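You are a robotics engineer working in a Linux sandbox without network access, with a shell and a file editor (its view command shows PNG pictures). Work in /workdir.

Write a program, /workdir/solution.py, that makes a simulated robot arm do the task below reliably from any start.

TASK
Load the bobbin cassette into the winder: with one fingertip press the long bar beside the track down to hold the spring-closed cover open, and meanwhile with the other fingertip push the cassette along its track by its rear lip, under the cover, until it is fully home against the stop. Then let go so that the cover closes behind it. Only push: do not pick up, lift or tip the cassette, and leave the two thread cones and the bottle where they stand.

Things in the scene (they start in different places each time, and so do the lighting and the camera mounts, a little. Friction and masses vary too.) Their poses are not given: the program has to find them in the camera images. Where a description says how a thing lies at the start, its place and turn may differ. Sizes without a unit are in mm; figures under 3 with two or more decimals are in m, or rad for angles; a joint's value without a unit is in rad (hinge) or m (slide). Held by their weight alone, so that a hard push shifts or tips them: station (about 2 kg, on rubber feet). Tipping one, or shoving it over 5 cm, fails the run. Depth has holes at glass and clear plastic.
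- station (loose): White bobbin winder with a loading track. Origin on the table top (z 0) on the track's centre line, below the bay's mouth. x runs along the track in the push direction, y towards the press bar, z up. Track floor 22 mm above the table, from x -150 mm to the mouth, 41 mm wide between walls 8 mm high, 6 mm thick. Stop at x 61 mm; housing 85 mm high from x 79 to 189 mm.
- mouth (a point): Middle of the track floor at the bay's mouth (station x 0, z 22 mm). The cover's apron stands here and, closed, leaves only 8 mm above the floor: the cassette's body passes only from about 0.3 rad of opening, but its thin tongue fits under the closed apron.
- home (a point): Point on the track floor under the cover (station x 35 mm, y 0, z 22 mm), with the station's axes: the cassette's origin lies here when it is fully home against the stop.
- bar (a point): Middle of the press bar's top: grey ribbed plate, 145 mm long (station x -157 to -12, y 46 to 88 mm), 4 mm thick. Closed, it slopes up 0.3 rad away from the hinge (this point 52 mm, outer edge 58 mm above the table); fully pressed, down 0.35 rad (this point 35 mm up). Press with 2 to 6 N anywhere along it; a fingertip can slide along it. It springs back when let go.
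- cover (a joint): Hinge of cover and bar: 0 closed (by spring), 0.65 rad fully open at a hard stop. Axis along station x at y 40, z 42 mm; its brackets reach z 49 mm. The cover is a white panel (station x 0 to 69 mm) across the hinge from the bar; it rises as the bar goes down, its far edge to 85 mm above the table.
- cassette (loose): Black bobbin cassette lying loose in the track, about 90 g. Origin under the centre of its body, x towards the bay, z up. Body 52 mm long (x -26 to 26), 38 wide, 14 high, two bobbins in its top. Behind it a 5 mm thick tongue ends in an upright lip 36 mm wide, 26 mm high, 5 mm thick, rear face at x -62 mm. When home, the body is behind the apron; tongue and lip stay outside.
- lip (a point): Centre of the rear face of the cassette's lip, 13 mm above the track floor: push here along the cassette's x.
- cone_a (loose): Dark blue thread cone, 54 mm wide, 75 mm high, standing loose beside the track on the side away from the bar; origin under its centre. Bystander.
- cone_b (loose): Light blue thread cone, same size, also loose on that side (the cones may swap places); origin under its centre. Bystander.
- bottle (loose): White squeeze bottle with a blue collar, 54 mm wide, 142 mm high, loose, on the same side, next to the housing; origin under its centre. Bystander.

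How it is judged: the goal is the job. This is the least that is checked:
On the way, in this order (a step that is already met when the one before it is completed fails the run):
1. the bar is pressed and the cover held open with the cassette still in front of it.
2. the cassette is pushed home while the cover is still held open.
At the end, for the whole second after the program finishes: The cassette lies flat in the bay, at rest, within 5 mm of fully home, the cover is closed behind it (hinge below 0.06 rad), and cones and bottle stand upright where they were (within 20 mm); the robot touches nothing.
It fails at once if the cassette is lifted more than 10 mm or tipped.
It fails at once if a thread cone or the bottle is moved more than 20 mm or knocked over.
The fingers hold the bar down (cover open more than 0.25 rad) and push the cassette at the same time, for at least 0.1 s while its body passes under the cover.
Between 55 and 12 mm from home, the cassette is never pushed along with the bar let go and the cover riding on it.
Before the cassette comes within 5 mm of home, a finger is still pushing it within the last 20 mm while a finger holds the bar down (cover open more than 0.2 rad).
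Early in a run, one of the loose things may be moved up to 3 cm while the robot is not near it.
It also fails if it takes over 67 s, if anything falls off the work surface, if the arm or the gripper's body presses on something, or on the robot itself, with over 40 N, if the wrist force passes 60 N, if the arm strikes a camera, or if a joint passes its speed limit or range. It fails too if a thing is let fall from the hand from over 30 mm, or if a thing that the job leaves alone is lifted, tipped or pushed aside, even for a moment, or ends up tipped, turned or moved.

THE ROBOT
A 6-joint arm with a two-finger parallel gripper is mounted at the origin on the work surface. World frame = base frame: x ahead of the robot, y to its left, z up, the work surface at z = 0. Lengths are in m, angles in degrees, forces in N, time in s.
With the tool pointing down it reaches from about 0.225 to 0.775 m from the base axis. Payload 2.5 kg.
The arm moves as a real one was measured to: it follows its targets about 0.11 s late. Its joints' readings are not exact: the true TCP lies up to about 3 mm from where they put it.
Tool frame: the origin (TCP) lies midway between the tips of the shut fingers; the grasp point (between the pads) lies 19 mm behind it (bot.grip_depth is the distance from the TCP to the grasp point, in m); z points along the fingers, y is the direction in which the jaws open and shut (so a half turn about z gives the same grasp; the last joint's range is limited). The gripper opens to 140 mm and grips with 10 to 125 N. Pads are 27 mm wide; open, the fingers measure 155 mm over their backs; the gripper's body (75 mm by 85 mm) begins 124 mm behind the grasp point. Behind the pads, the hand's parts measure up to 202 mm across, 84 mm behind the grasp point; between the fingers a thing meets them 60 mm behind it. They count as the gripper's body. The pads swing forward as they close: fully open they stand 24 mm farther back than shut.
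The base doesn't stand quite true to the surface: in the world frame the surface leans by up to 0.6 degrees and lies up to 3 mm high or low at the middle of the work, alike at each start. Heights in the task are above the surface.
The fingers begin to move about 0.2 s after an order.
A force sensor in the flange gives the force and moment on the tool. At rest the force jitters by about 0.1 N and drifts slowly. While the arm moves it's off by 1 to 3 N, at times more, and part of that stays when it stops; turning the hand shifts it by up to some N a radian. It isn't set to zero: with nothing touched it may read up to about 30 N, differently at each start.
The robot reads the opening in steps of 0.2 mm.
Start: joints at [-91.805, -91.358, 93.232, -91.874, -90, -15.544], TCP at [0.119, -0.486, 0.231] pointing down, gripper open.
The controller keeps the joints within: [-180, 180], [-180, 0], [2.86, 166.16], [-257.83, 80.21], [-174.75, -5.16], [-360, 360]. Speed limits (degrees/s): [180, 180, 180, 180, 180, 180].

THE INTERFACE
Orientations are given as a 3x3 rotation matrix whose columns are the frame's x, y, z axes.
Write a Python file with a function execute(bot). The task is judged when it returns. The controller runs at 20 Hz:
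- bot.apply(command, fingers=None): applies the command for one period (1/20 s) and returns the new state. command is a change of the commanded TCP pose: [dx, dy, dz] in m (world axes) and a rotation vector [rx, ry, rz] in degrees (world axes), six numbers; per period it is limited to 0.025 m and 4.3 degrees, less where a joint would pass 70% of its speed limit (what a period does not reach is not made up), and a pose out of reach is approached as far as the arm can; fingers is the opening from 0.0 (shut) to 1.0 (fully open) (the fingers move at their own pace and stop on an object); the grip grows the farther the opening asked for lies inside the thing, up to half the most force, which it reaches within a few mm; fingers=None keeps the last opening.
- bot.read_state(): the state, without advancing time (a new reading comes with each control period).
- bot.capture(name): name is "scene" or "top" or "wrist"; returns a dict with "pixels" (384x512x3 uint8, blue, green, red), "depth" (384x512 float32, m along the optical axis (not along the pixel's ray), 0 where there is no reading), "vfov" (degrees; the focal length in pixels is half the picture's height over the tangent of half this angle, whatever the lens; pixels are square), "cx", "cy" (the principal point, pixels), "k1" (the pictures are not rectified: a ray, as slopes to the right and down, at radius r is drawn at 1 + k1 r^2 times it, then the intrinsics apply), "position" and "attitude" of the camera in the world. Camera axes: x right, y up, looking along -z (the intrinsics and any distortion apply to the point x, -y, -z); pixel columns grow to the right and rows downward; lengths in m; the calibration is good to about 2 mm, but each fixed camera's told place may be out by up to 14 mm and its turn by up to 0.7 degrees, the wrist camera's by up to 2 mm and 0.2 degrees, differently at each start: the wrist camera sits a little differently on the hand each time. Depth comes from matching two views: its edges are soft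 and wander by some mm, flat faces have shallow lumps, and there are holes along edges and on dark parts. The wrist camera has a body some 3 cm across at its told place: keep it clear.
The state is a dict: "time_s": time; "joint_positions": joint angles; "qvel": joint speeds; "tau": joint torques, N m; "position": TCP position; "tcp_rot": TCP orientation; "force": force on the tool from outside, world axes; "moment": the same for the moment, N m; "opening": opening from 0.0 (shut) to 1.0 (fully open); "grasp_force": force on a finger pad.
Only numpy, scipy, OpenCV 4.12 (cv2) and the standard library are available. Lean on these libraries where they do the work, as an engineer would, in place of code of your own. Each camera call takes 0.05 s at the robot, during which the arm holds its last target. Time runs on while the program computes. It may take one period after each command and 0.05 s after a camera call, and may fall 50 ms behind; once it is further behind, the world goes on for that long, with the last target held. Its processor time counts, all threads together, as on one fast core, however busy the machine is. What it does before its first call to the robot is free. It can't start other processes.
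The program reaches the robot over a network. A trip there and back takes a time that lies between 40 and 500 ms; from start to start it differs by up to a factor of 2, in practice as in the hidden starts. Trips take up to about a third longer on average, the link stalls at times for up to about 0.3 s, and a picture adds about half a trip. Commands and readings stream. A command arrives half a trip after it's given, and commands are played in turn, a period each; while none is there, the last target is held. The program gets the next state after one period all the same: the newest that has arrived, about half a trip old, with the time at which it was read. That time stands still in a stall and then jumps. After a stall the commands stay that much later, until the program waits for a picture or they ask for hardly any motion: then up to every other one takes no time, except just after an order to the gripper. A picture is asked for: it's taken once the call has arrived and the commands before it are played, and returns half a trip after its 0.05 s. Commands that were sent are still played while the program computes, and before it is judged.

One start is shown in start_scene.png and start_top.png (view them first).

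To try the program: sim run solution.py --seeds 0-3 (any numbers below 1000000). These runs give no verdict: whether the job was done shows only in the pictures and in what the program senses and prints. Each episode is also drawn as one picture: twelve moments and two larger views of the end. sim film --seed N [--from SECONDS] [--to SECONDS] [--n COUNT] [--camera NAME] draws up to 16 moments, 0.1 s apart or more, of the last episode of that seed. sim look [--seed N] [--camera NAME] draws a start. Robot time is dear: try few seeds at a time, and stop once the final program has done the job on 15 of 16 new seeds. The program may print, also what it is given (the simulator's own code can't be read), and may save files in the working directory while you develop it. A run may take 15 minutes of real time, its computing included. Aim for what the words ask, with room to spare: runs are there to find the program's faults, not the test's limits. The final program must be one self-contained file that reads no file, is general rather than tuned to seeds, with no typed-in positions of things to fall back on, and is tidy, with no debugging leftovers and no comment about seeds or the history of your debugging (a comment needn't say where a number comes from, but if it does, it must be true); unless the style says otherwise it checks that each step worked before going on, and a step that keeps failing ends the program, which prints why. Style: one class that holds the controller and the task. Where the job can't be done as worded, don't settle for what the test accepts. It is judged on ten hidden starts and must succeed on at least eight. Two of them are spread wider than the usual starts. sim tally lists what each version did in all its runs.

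View /workdir/start_scene.png

View /workdir/start_top.png

```bash
cd /workdir; ls -la; sim --help; sim run --help; nproc; python3 -c "import matplotlib"
```

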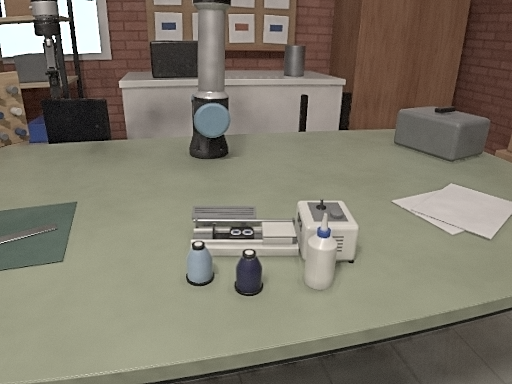

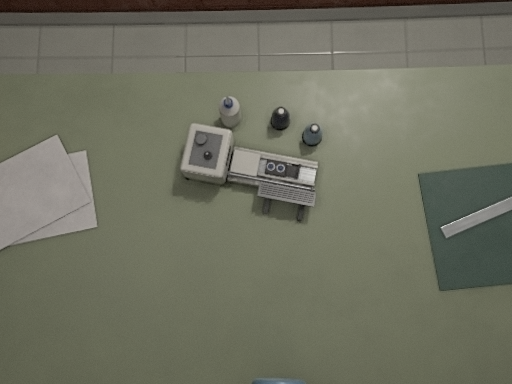

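```text
total 484
drwxr-xr-x  3 agent agent   4096 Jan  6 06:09 .
drwxr-xr-x 23 root  root    4096 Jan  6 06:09 ..
drwxr-xr-x  2 agent agent   4096 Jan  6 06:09 pics
-rw-r--r--  1 agent agent 257870 Jan  1  1970 start_scene.png
-rw-r--r--  1 agent agent 223016 Jan  1  1970 start_top.png
usage: sim [-h] {run,look,film,tally} ...

positional arguments:
  {run,look,film,tally}

options:
  -h, --help            show this help message and exit
usage: sim run [-h] [--seeds SEEDS] [--film] program

positional arguments:
  program

options:
  -h, --help     show this help message and exit
  --seeds SEEDS
  --film
4
Traceback (most recent call last):
  File "<string>", line 1, in <module>
    import matplotlib
ModuleNotFoundError: No module named 'matplotlib'
```

```bash
cd /workdir; sim look --help; sim film --help; for s in 1 2 3 4 5 6 7 8; do sim look --seed $s --camera top; done; ls pics
```

```text
usage: sim look [-h] [--seed SEED] [--camera CAMERA]

options:
  -h, --help       show this help message and exit
  --seed SEED
  --camera CAMERA
usage: sim film [-h] [--seed SEED] [--from START] [--to STOP] [--n N]
                [--camera CAMERA]

options:
  -h, --help       show this help message and exit
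  --seed SEED
  --from START
  --to STOP
  --n N
  --camera CAMERA
picture: /workdir/pics/look_1.png
picture: /workdir/pics/look_2.png
picture: /workdir/pics/look_3.png
picture: /workdir/pics/look_4.png
picture: /workdir/pics/look_5.png
picture: /workdir/pics/look_6.png
picture: /workdir/pics/look_7.png
picture: /workdir/pics/look_8.png
look_1.png
look_2.png
look_3.png
look_4.png
look_5.png
look_6.png
look_7.png
look_8.png
```

```bash
cd /workdir; for s in 9 10 11 12; do sim look --seed $s --camera top; done; python3 -c "
import cv2,numpy as np
im=[cv2.imread(f'pics/look_{i}.png') for i in range(1,13)]
print(im[0].shape)
cv2.imwrite('m.png',np.vstack([np.hstack(im[i:i+4]) for i in (0,4,8)]))"
```

View /workdir/m.png

```text
picture: /workdir/pics/look_9.png
picture: /workdir/pics/look_10.png
picture: /workdir/pics/look_11.png
picture: /workdir/pics/look_12.png
(384, 512, 3)
```

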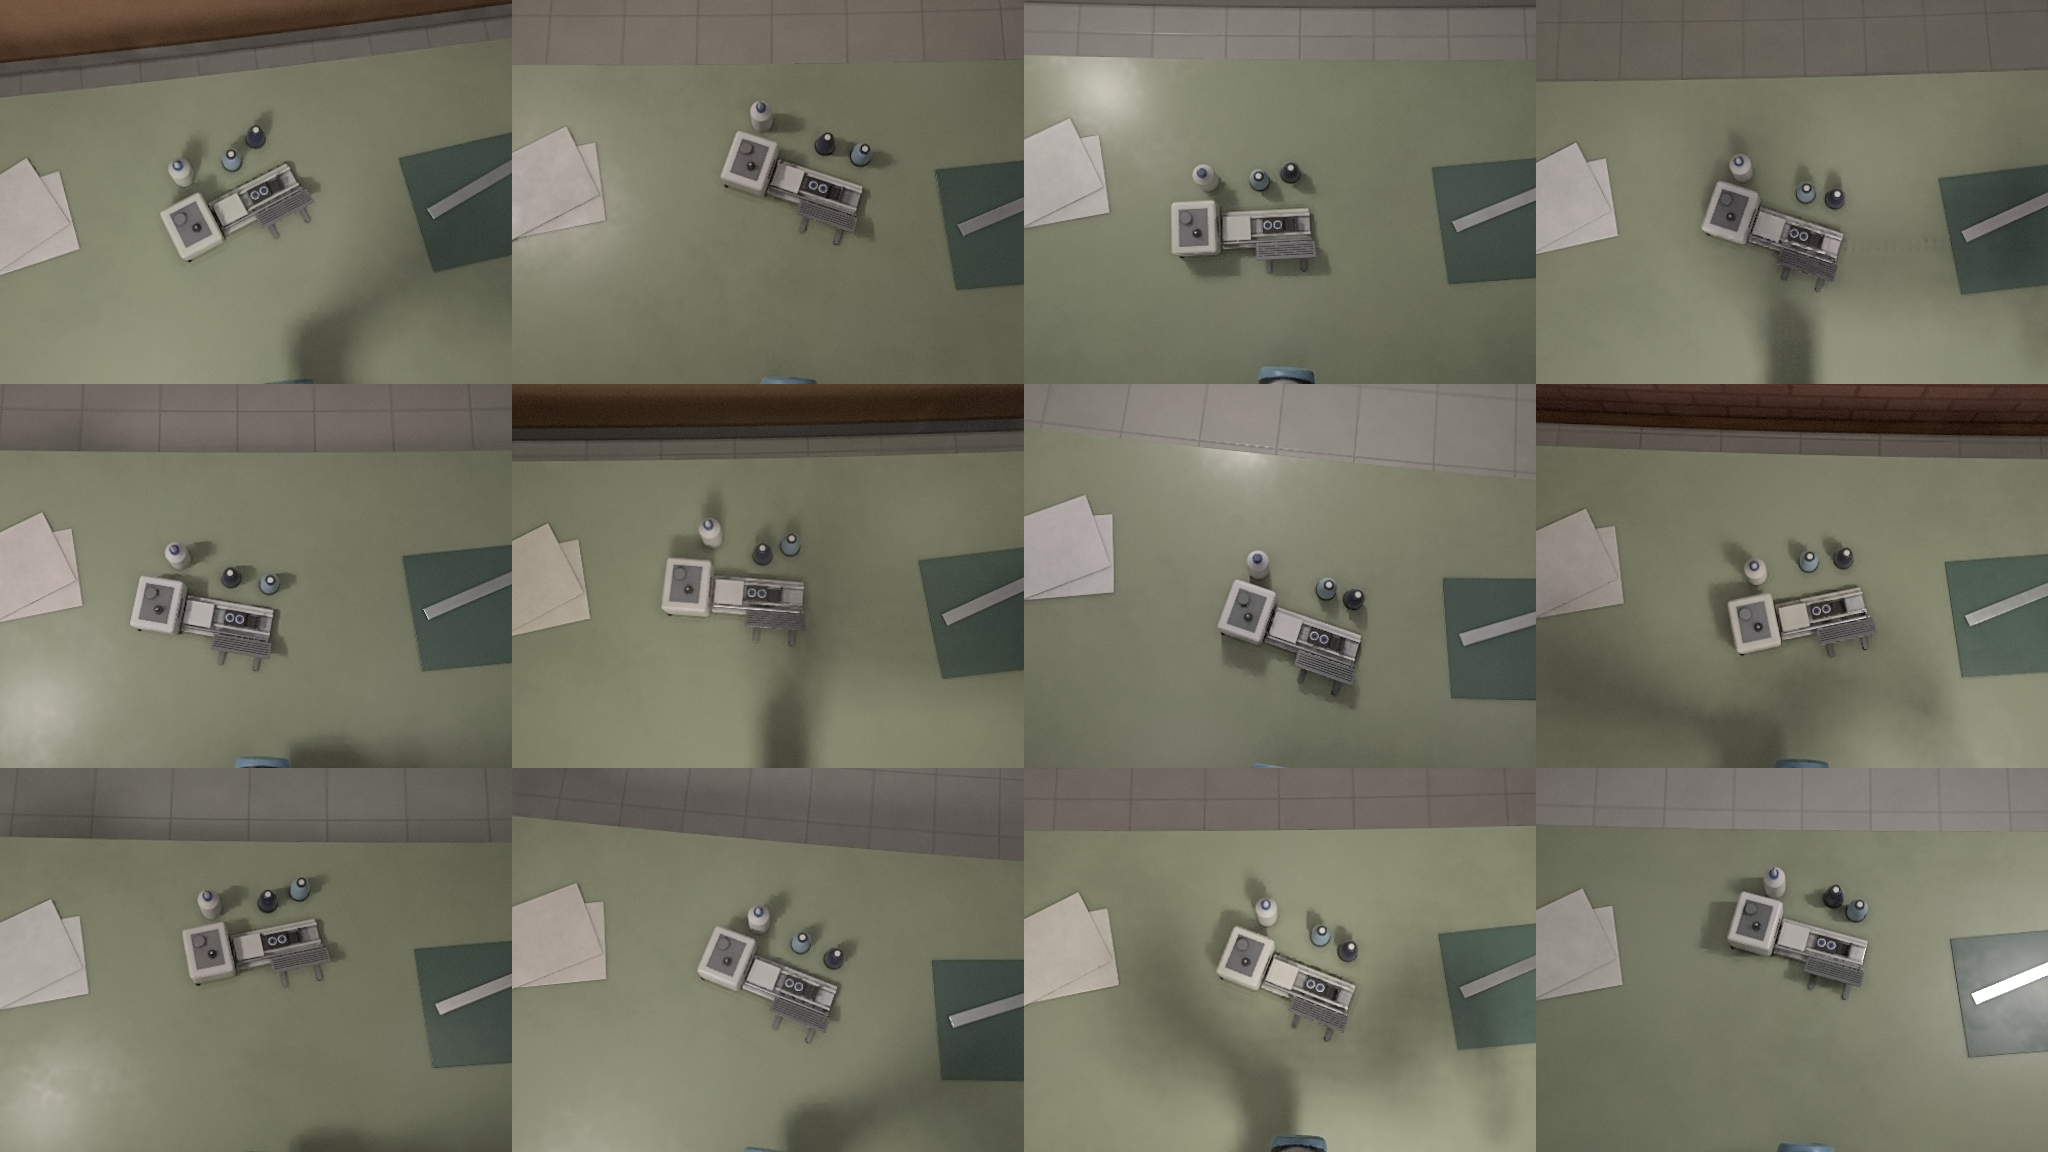

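```bash
cd /workdir; mkdir -p d; cat > probe.py <<'E'
import numpy as np, pickle, time
from scipy.spatial.transform import Rotation as Ro
def execute(bot):
    np.set_printoptions(precision=4,suppress=True)
    s=bot.read_state(); print(s, bot.grip_depth)
    out={n:bot.capture(n) for n in("top","scene","wrist")}
    out['s']=s
    w=out['wrist']; R=np.array(s['tcp_rot'])
    print(R.T@(np.array(w['position'])-s['position']), R.T@np.array(w['attitude']))
    for n in("top","scene","wrist"): print(n,{k:v for k,v in out[n].items() if k not in('pixels','depth')})
    for i in range(30):
        s=bot.apply([0]*6,0.5); print(s['time_s'],s['opening'],s['position'],s['force'])
    out['wrist2']=bot.capture('wrist');out['scene2']=bot.capture('scene')
    pickle.dump(out,open('d/p0.pkl','wb'))
E
sim run probe.py --seeds 0
```

```text
seed 0: ran (5.36 s)
  peaks (forces smoothed over 0.04 s; joint_speed as a share of its limit): {'wrist_N': 0.31, 'joint_speed': 0.0}
  printed:
    {'time_s': 0.0, 'joint_positions': array([-91.8057, -91.3581,  93.2324, -91.8738, -90.0002, -15.5455]), 'qvel': array([ 0.0175, -0.0223, -0.0405, -0.0179, -0.0485,  0.0061]), 'tau': array([ -0.0586, -22.2703, -23.7094,  -2.6872,  -0.0047,   0.0158]), 'position': array([ 0.1188, -0.4857,  0.2312]), 'tcp_rot': array([[ 0.2375, -0.9714, -0.    ],
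           [-0.9714, -0.2375,  0.    ],
           [-0.    ,  0.    , -1.    ]]), 'force': array([  5.1005,   9.2774, -15.5061]), 'moment': array([ 0.3228, -0.0239,  0.0925]), 'grasp_force': 0.0, 'opening': 0.9995571428571428} 0.0188
    [ 0.0697  0.0109 -0.2239] [[ 0.0004  0.9778  0.2094]
     [ 1.     -0.0004  0.0003]
     [ 0.0004  0.2094 -0.9778]]
    top {'vfov': 44.645913180090076, 'cx': 252.20732593431958, 'cy': 193.23543045071014, 'k1': 0.05941301361682974, 'position': array([0.3928, 0.0169, 1.1959]), 'attitude': array([[ 0.0052,  0.9812, -0.1929],
           [-1.    ,  0.0041, -0.0057],
           [-0.0048,  0.1929,  0.9812]])}
    scene {'vfov': 56.276756906495514, 'cx': 257.9223876178961, 'cy': 197.23529601274268, 'k1': -0.10001000035141369, 'position': array([ 1.3316, -0.1707,  0.4338]), 'attitude': array([[ 0.2431, -0.4345,  0.8672],
           [ 0.9699,  0.094 , -0.2248],
           [ 0.0161,  0.8957,  0.4443]])}
    wrist {'vfov': 71.28580259983057, 'cx': 256.87874078864525, 'cy': 188.88673743584113, 'k1': -0.029814276658721942, 'position': array([ 0.1248, -0.556 ,  0.4551]), 'attitude': array([[-0.9713,  0.2327,  0.0494],
           [-0.2379, -0.9497, -0.2035],
           [-0.0004, -0.2094,  0.9778]])}
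    1.4083 0.9995571428571428 [ 0.1188 -0.4857  0.2312] [  5.5776   9.3793 -15.4578]
    1.475 0.9995571428571428 [ 0.1188 -0.4857  0.2312] [  5.0049   9.1457 -15.7479]
    1.525 0.9995571428571428 [ 0.1188 -0.4857  0.2312] [  4.908    9.164  -15.4033]
    1.55 0.9995571428571428 [ 0.1188 -0.4857  0.2312] [  5.2941   9.1046 -15.577 ]
    1.6 0.9995571428571428 [ 0.1188 -0.4857  0.2312] [  5.0609   9.5219 -15.8725]
    1.6833 0.9995571428571428 [ 0.1188 -0.4857  0.2312] [  5.0507   9.5821 -15.5311]
    1.7 0.9995571428571428 [ 0.1188 -0.4857  0.2312] [  5.3391   9.1138 -15.6106]
    1.75 0.9995571428571428 [ 0.1188 -0.4857  0.2312] [  5.6707   9.3419 -15.7617]
    1.8 0.9995571428571428 [ 0.1188 -0.4857  0.2312] [  5.338    9.2645 -15.5019]
    1.875 0.9995571428571428 [ 0.1188 -0.4857  0.2312] [  4.9135   9.3544 -15.4574]
    1.925 0.9438285714285714 [ 0.1188 -0.4857  0.2312] [  5.6332   9.3086 -16.017 ]
    1.9917 0.8252571428571428 [ 0.1188 -0.4857  0.2312] [  5.302    9.5359 -15.8552]
    2.0417 0.7363285714285713 [ 0.1188 -0.4857  0.2312] [  5.1701   9.1475 -15.8793]
    2.0833 0.6616285714285713 [ 0.1188 -0.4857  0.2312] [  5.2544   9.0322 -15.5841]
    2.1 0.6319857142857143 [ 0.1188 -0.4857  0.2312] [  5.3389   9.225  -15.7925]
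    2.15 0.5430571428571428 [ 0.1188 -0.4857  0.2312] [  5.3085   9.436  -16.015 ]
    2.225 0.5003714285714286 [ 0.1188 -0.4857  0.2312] [  5.1266   9.6219 -15.4642]
    2.2833 0.5003714285714286 [ 0.1188 -0.4857  0.2312] [  5.0798   9.1273 -15.5998]
    2.325 0.5003714285714286 [ 0.1188 -0.4857  0.2312] [  5.2724   9.1537 -15.7726]
    2.375 0.5003714285714286 [ 0.1188 -0.4857  0.2312] [  5.2039   9.2759 -15.6022]
    2.4417 0.5003714285714286 [ 0.1188 -0.4857  0.2312] [  5.1199   9.4902 -15.5952]
    2.4917 0.5003714285714286 [ 0.1188 -0.4857  0.2312] [  5.2669   9.16   -15.7601]
    2.5 0.5003714285714286 [ 0.1188 -0.4857  0.2312] [  5.1408   9.3821 -15.233 ]
    2.55 0.5003714285714286 [ 0.1188 -0.4857  0.2312] [  5.2624   9.2992 -15.8616]
    2.6333 0.5003714285714286 [ 0.1188 -0.4857  0.2312] [  4.9881   9.6784 -15.4051]
    2.6583 0.5003714285714286 [ 0.1188 -0.4857  0.2312] [  5.2942   9.524  -15.4851]
    2.7083 0.5003714285714286 [ 0.1188 -0.4857  0.2312] [  5.197    9.3356 -15.4675]
    2.7667 0.5003714285714286 [ 0.1188 -0.4857  0.2312] [  5.3999   9.6969 -15.686 ]
    2.825 0.5003714285714286 [ 0.1188 -0.4857  0.2312] [  5.301    9.3624 -15.733 ]
    2.875 0.5003714285714286 [ 0.1188 -0.4857  0.2312] [  5.3081   9.3624 -15.9217]
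seed 0 drawn, picture: /workdir/pics/film_1_0.png
1 run
```

```bash
cd /workdir; python3 -c "
import cv2,numpy as np,pickle
o=pickle.load(open('d/p0.pkl','rb'))
def dv(d,a,b): 
  i=cv2.applyColorMap(np.clip((d-a)/(b-a)*255,0,255).astype('u1'),cv2.COLORMAP_TURBO); i[d==0]=0; return i
cv2.imwrite('m.png',np.vstack([np.hstack([o[n]['pixels'] for n in('top','scene','wrist2')]),np.hstack([dv(o['top']['depth'],1.0,1.35),dv(o['scene']['depth'],.5,1.3),dv(o['wrist2']['depth'],.1,.5)])]))"
```

View /workdir/m.png

View /workdir/pics/film_1_0.png

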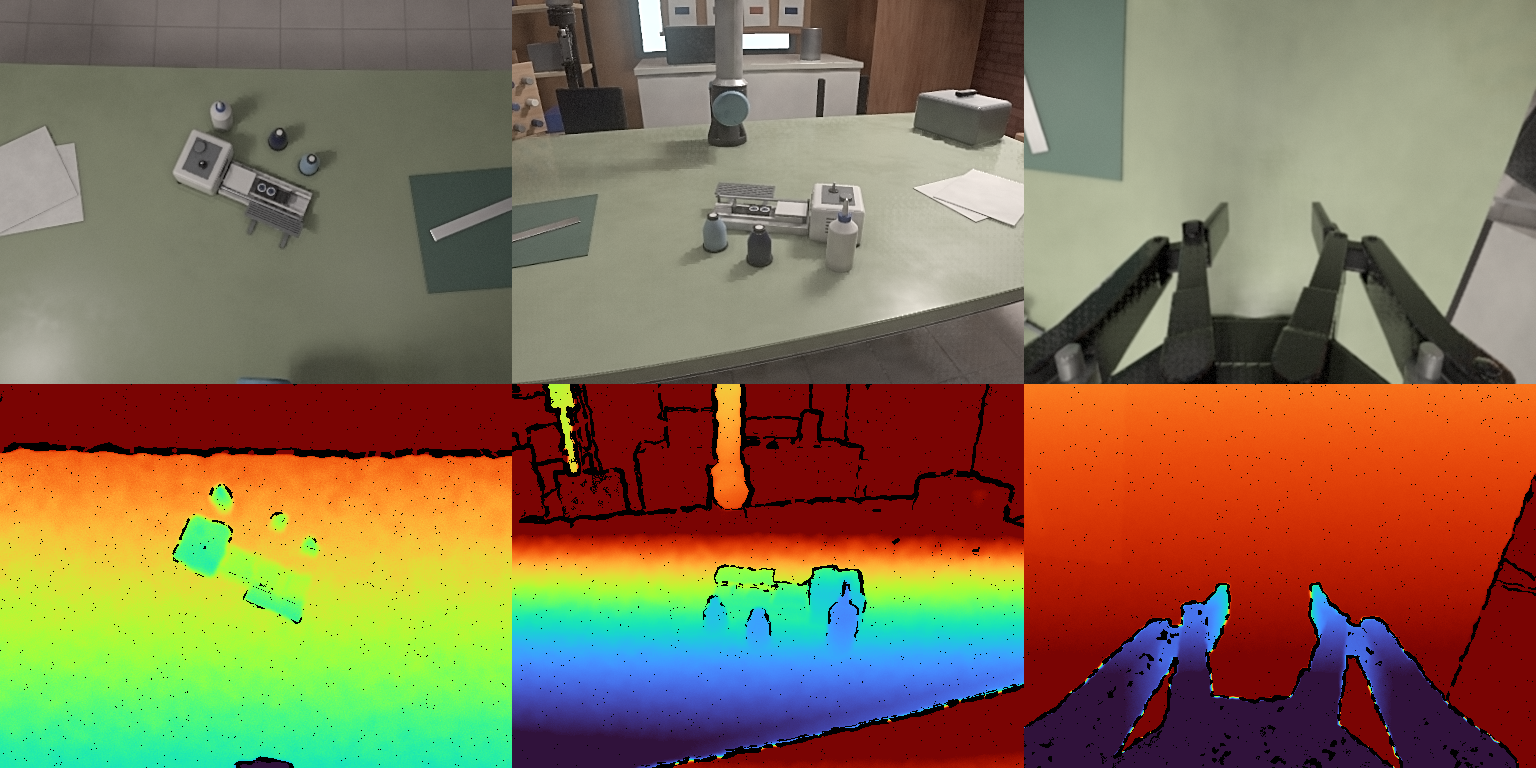

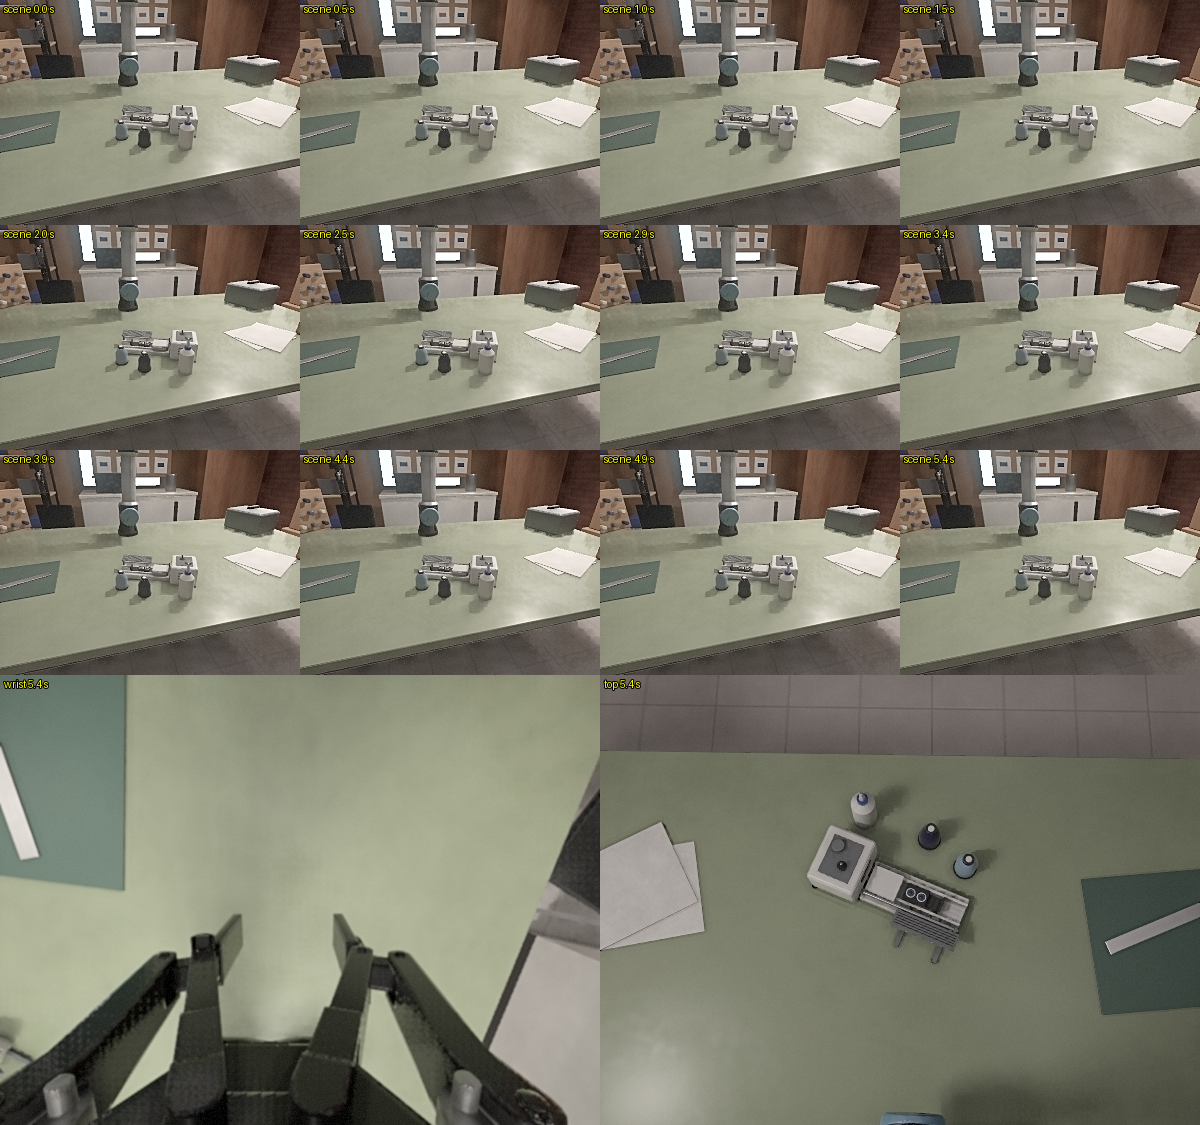

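```bash
cd /workdir; cat > lib.py <<'E'
import numpy as np, cv2
def cloud(s):
    d=s['depth'];h,w=d.shape;f=h/2/np.tan(np.radians(s['vfov'])/2)
    u,v=np.meshgrid(np.arange(w),np.arange(h))
    xd,yd=(u-s['cx'])/f,(v-s['cy'])/f; x,y=xd,yd
    for _ in range(5):
        k=1+s['k1']*(x*x+y*y);x,y=xd/k,yd/k
    P=np.stack([x*d,-y*d,-d],-1)@np.array(s['attitude']).T+s['position']
    return P,d>0
def plane(P):
    P=P[np.abs(P[:,2])<.03][::7]
    A=np.c_[P[:,:2],np.ones(len(P))];k=np.ones(len(P),bool)
    c=np.array([0,0,np.median(P[:,2])])
    for t in(.012,.006,.004,.003):
        k=np.abs(A@c-P[:,2])<t
        c=np.linalg.lstsq(A[k],P[k,2],rcond=None)[0]
    return c
def model(x,y):
    h=np.zeros_like(x)
    def box(x0,x1,y0,y1,z): 
        m=(x>x0)&(x<x1)&(y>y0)&(y<y1); h[m]=(z+0*x)[m]
    box(-.15,.079,-.04,.045,.028);box(0,.069,-.03,.04,.045);box(.079,.189,-.057,.057,.085);box(-.157,-.012,.046,.088,.044+(y-.04)*.31)
    return h
def coarse(s):
    P,ok=cloud(s);P=P[ok];P=P[(P[:,0]>.2)&(P[:,0]<.95)&(abs(P[:,1])<.45)]
    c=plane(P);H=P[:,2]-P[:,:2]@c[:2]-c[2]
    r=.004;g=np.zeros((190,226),'f4')
    k=H<.16
    np.maximum.at(g,(((P[k,0]-.2)/r).astype(int),((P[k,1]+.45)/r).astype(int)),H[k])
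    n=52;X,Y=np.meshgrid(np.arange(-n,n+1)*r,np.arange(-n,n+1)*r,indexing='ij')
    g=cv2.copyMakeBorder(g,n,n,n,n,0)
    best=[]
    for a in np.radians(np.arange(0,360,4)):
        T=model(X*np.cos(a)+Y*np.sin(a),-X*np.sin(a)+Y*np.cos(a)).astype('f4')
        m=cv2.matchTemplate(g,T,cv2.TM_CCORR_NORMED);_,v,_,l=cv2.minMaxLoc(cv2.matchTemplate(g,T,cv2.TM_CCORR))
        best.append((v/(T*T).sum(),.2+(l[1]+.5)*r,-.45+(l[0]+.5)*r,a))
    return max(best),c
E
cat > probe.py <<'E'
import numpy as np, pickle, time,sys
sys.path.insert(0,'/workdir')
from scipy.spatial.transform import Rotation as Ro
E
cat lib.py >> probe.py; cat >> probe.py <<'E'
def execute(bot):
    np.set_printoptions(precision=4,suppress=True)
    s=bot.read_state(); out={'top':bot.capture('top')}
    t=time.process_time();(v,x,y,a),c=coarse(out['top']);print(v,x,y,np.degrees(a),c,time.process_time()-t)
    st=dict(p=np.array(s['position']),R=Ro.from_matrix(s['tcp_rot']))
    Rs=Ro.from_euler('z',a);o=np.array([x,y,0]);Rt=Rs*Ro.from_euler('x',np.pi)
    def go(p,R,T,f=None):
        n=int(T*20);p0=st['p'];R0=st['R'];rv=(R*R0.inv()).as_rotvec()
        if rv[2]<-2: rv=rv*(1-2*np.pi/np.linalg.norm(rv))
        u=np.diff((1-np.cos(np.linspace(0,np.pi,n+1)))/2)
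        for k in u: bot.apply(np.r_[(p-p0)*k,np.degrees(rv)*k],f)
        st.update(p=p,R=R)
        for i in range(15): s=bot.apply([0]*6)
        print(s['time_s'],s['position']-p,(Ro.from_matrix(s['tcp_rot'])*R.inv()).as_rotvec(degrees=True),s['joint_positions'],s['force'])
        return s
    go(o+Rs.apply([-.06,.02,.22]),Rt,4)
    out['views']=[]
    for p,f in(([-.06,.02,.22],1),([-.06,.02,.14],1),([-.07,.038,.10],.5),([-.145,.038,.085],.5)):
        s=go(o+Rs.apply(p),Rt,1,f);out['views'].append((s,bot.capture('wrist')))
    out['scene']=bot.capture('scene');out['pose']=(x,y,a)
    pickle.dump(out,open('d/v_%d.pkl'%round(x*1e3),'wb'))
E
python3 -c "
from lib import *;import pickle;print(coarse(pickle.load(open('d/p0.pkl','rb'))['top']))"; sim run probe.py --seeds 1-2; ls d
```

```text
((np.float32(0.98224705), 0.646, 0.02400000000000002, np.float64(1.1868238913561442)), array([-0.00393742,  0.00536914,  0.01006829]))
seed 1: ran (15.22 s, 0.29 s of it while the program computed)
  peaks (forces smoothed over 0.04 s; joint_speed as a share of its limit): {'wrist_N': 0.6, 'joint_speed': 0.21}
  printed:
    1.005082 0.5980000000000001 0.055999999999999994 112.0 [-0.0022  0.0141 -0.0069] 0.6557903469999999
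    5.2583 [ 0. -0.  0.] [-0.0003 -0.0002 -0.0003] [ -13.5399  -77.0695   79.0221  -91.9529  -90.0002 -125.5396] [-7.6232  1.3195 -3.2085]
    7.0 [0. 0. 0.] [ 0.0004 -0.0003  0.0004] [ -13.5399  -77.0702   79.0228  -91.9529  -89.9995 -125.5403] [-7.5697  1.3475 -3.4692]
    9.075 [ 0.  0. -0.] [ 0.0004 -0.0003  0.0004] [ -13.5392  -75.6215   89.0184 -103.3971  -89.9995 -125.5396] [-8.0045  1.309  -3.5552]
    11.15 [ 0.  0. -0.] [-0.0003 -0.0001  0.0011] [ -15.3887  -75.7556   95.2895 -109.5342  -90.0002 -127.3898] [-7.0284  1.3226 -4.24  ]
    13.225 [-0. -0. -0.] [-0.0004  0.0014  0.0004] [ -20.9421  -70.5666   90.6994 -110.1317  -90.0009 -132.9425] [-7.9431  1.569  -4.1025]
seed 2: ran (15.96 s, 0.28 s of it while the program computed)
  peaks (forces smoothed over 0.04 s; joint_speed as a share of its limit): {'wrist_N': 0.5, 'joint_speed': 0.18}
  printed:
    0.98488563 0.646 -0.03999999999999998 72.0 [0.0022 0.0081 0.0099] 0.5437788080000001
    5.325 [-0. -0.  0.] [ 0.001  -0.0006 -0.0005] [-21.0775 -75.2035  76.6707 -91.4674 -89.9988 -93.077 ] [ -3.6094  -0.5815 -13.2753]
    7.075 [-0. -0.  0.] [0.0006 0.0003 0.0002] [-21.0775 -75.2035  76.6707 -91.4668 -89.9995 -93.0777] [ -3.4585  -0.2792 -13.3483]
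    9.2583 [-0. -0. -0.] [ 0.0006  0.0003 -0.0005] [ -21.0775  -73.8428   86.7178 -102.8746  -89.9995  -93.077 ] [ -3.0811  -0.0934 -13.2118]
    11.4583 [-0. -0. -0.] [ 0.0004 -0.0004  0.0002] [ -22.1563  -74.9209   94.2115 -109.2908  -89.9995  -94.1564] [ -3.5517  -0.5375 -13.1064]
    13.6417 [-0. -0.  0.] [ 0.0009 -0.0008 -0.0005] [ -29.5385  -75.1024   96.787  -111.6848  -89.9988 -101.538 ] [ -3.988   -0.1505 -13.341 ]
seed 1 drawn, picture: /workdir/pics/film_3_1.png
seed 2 drawn, picture: /workdir/pics/film_3_2.png
2 run
p0.pkl
v_598.pkl
v_646.pkl
```

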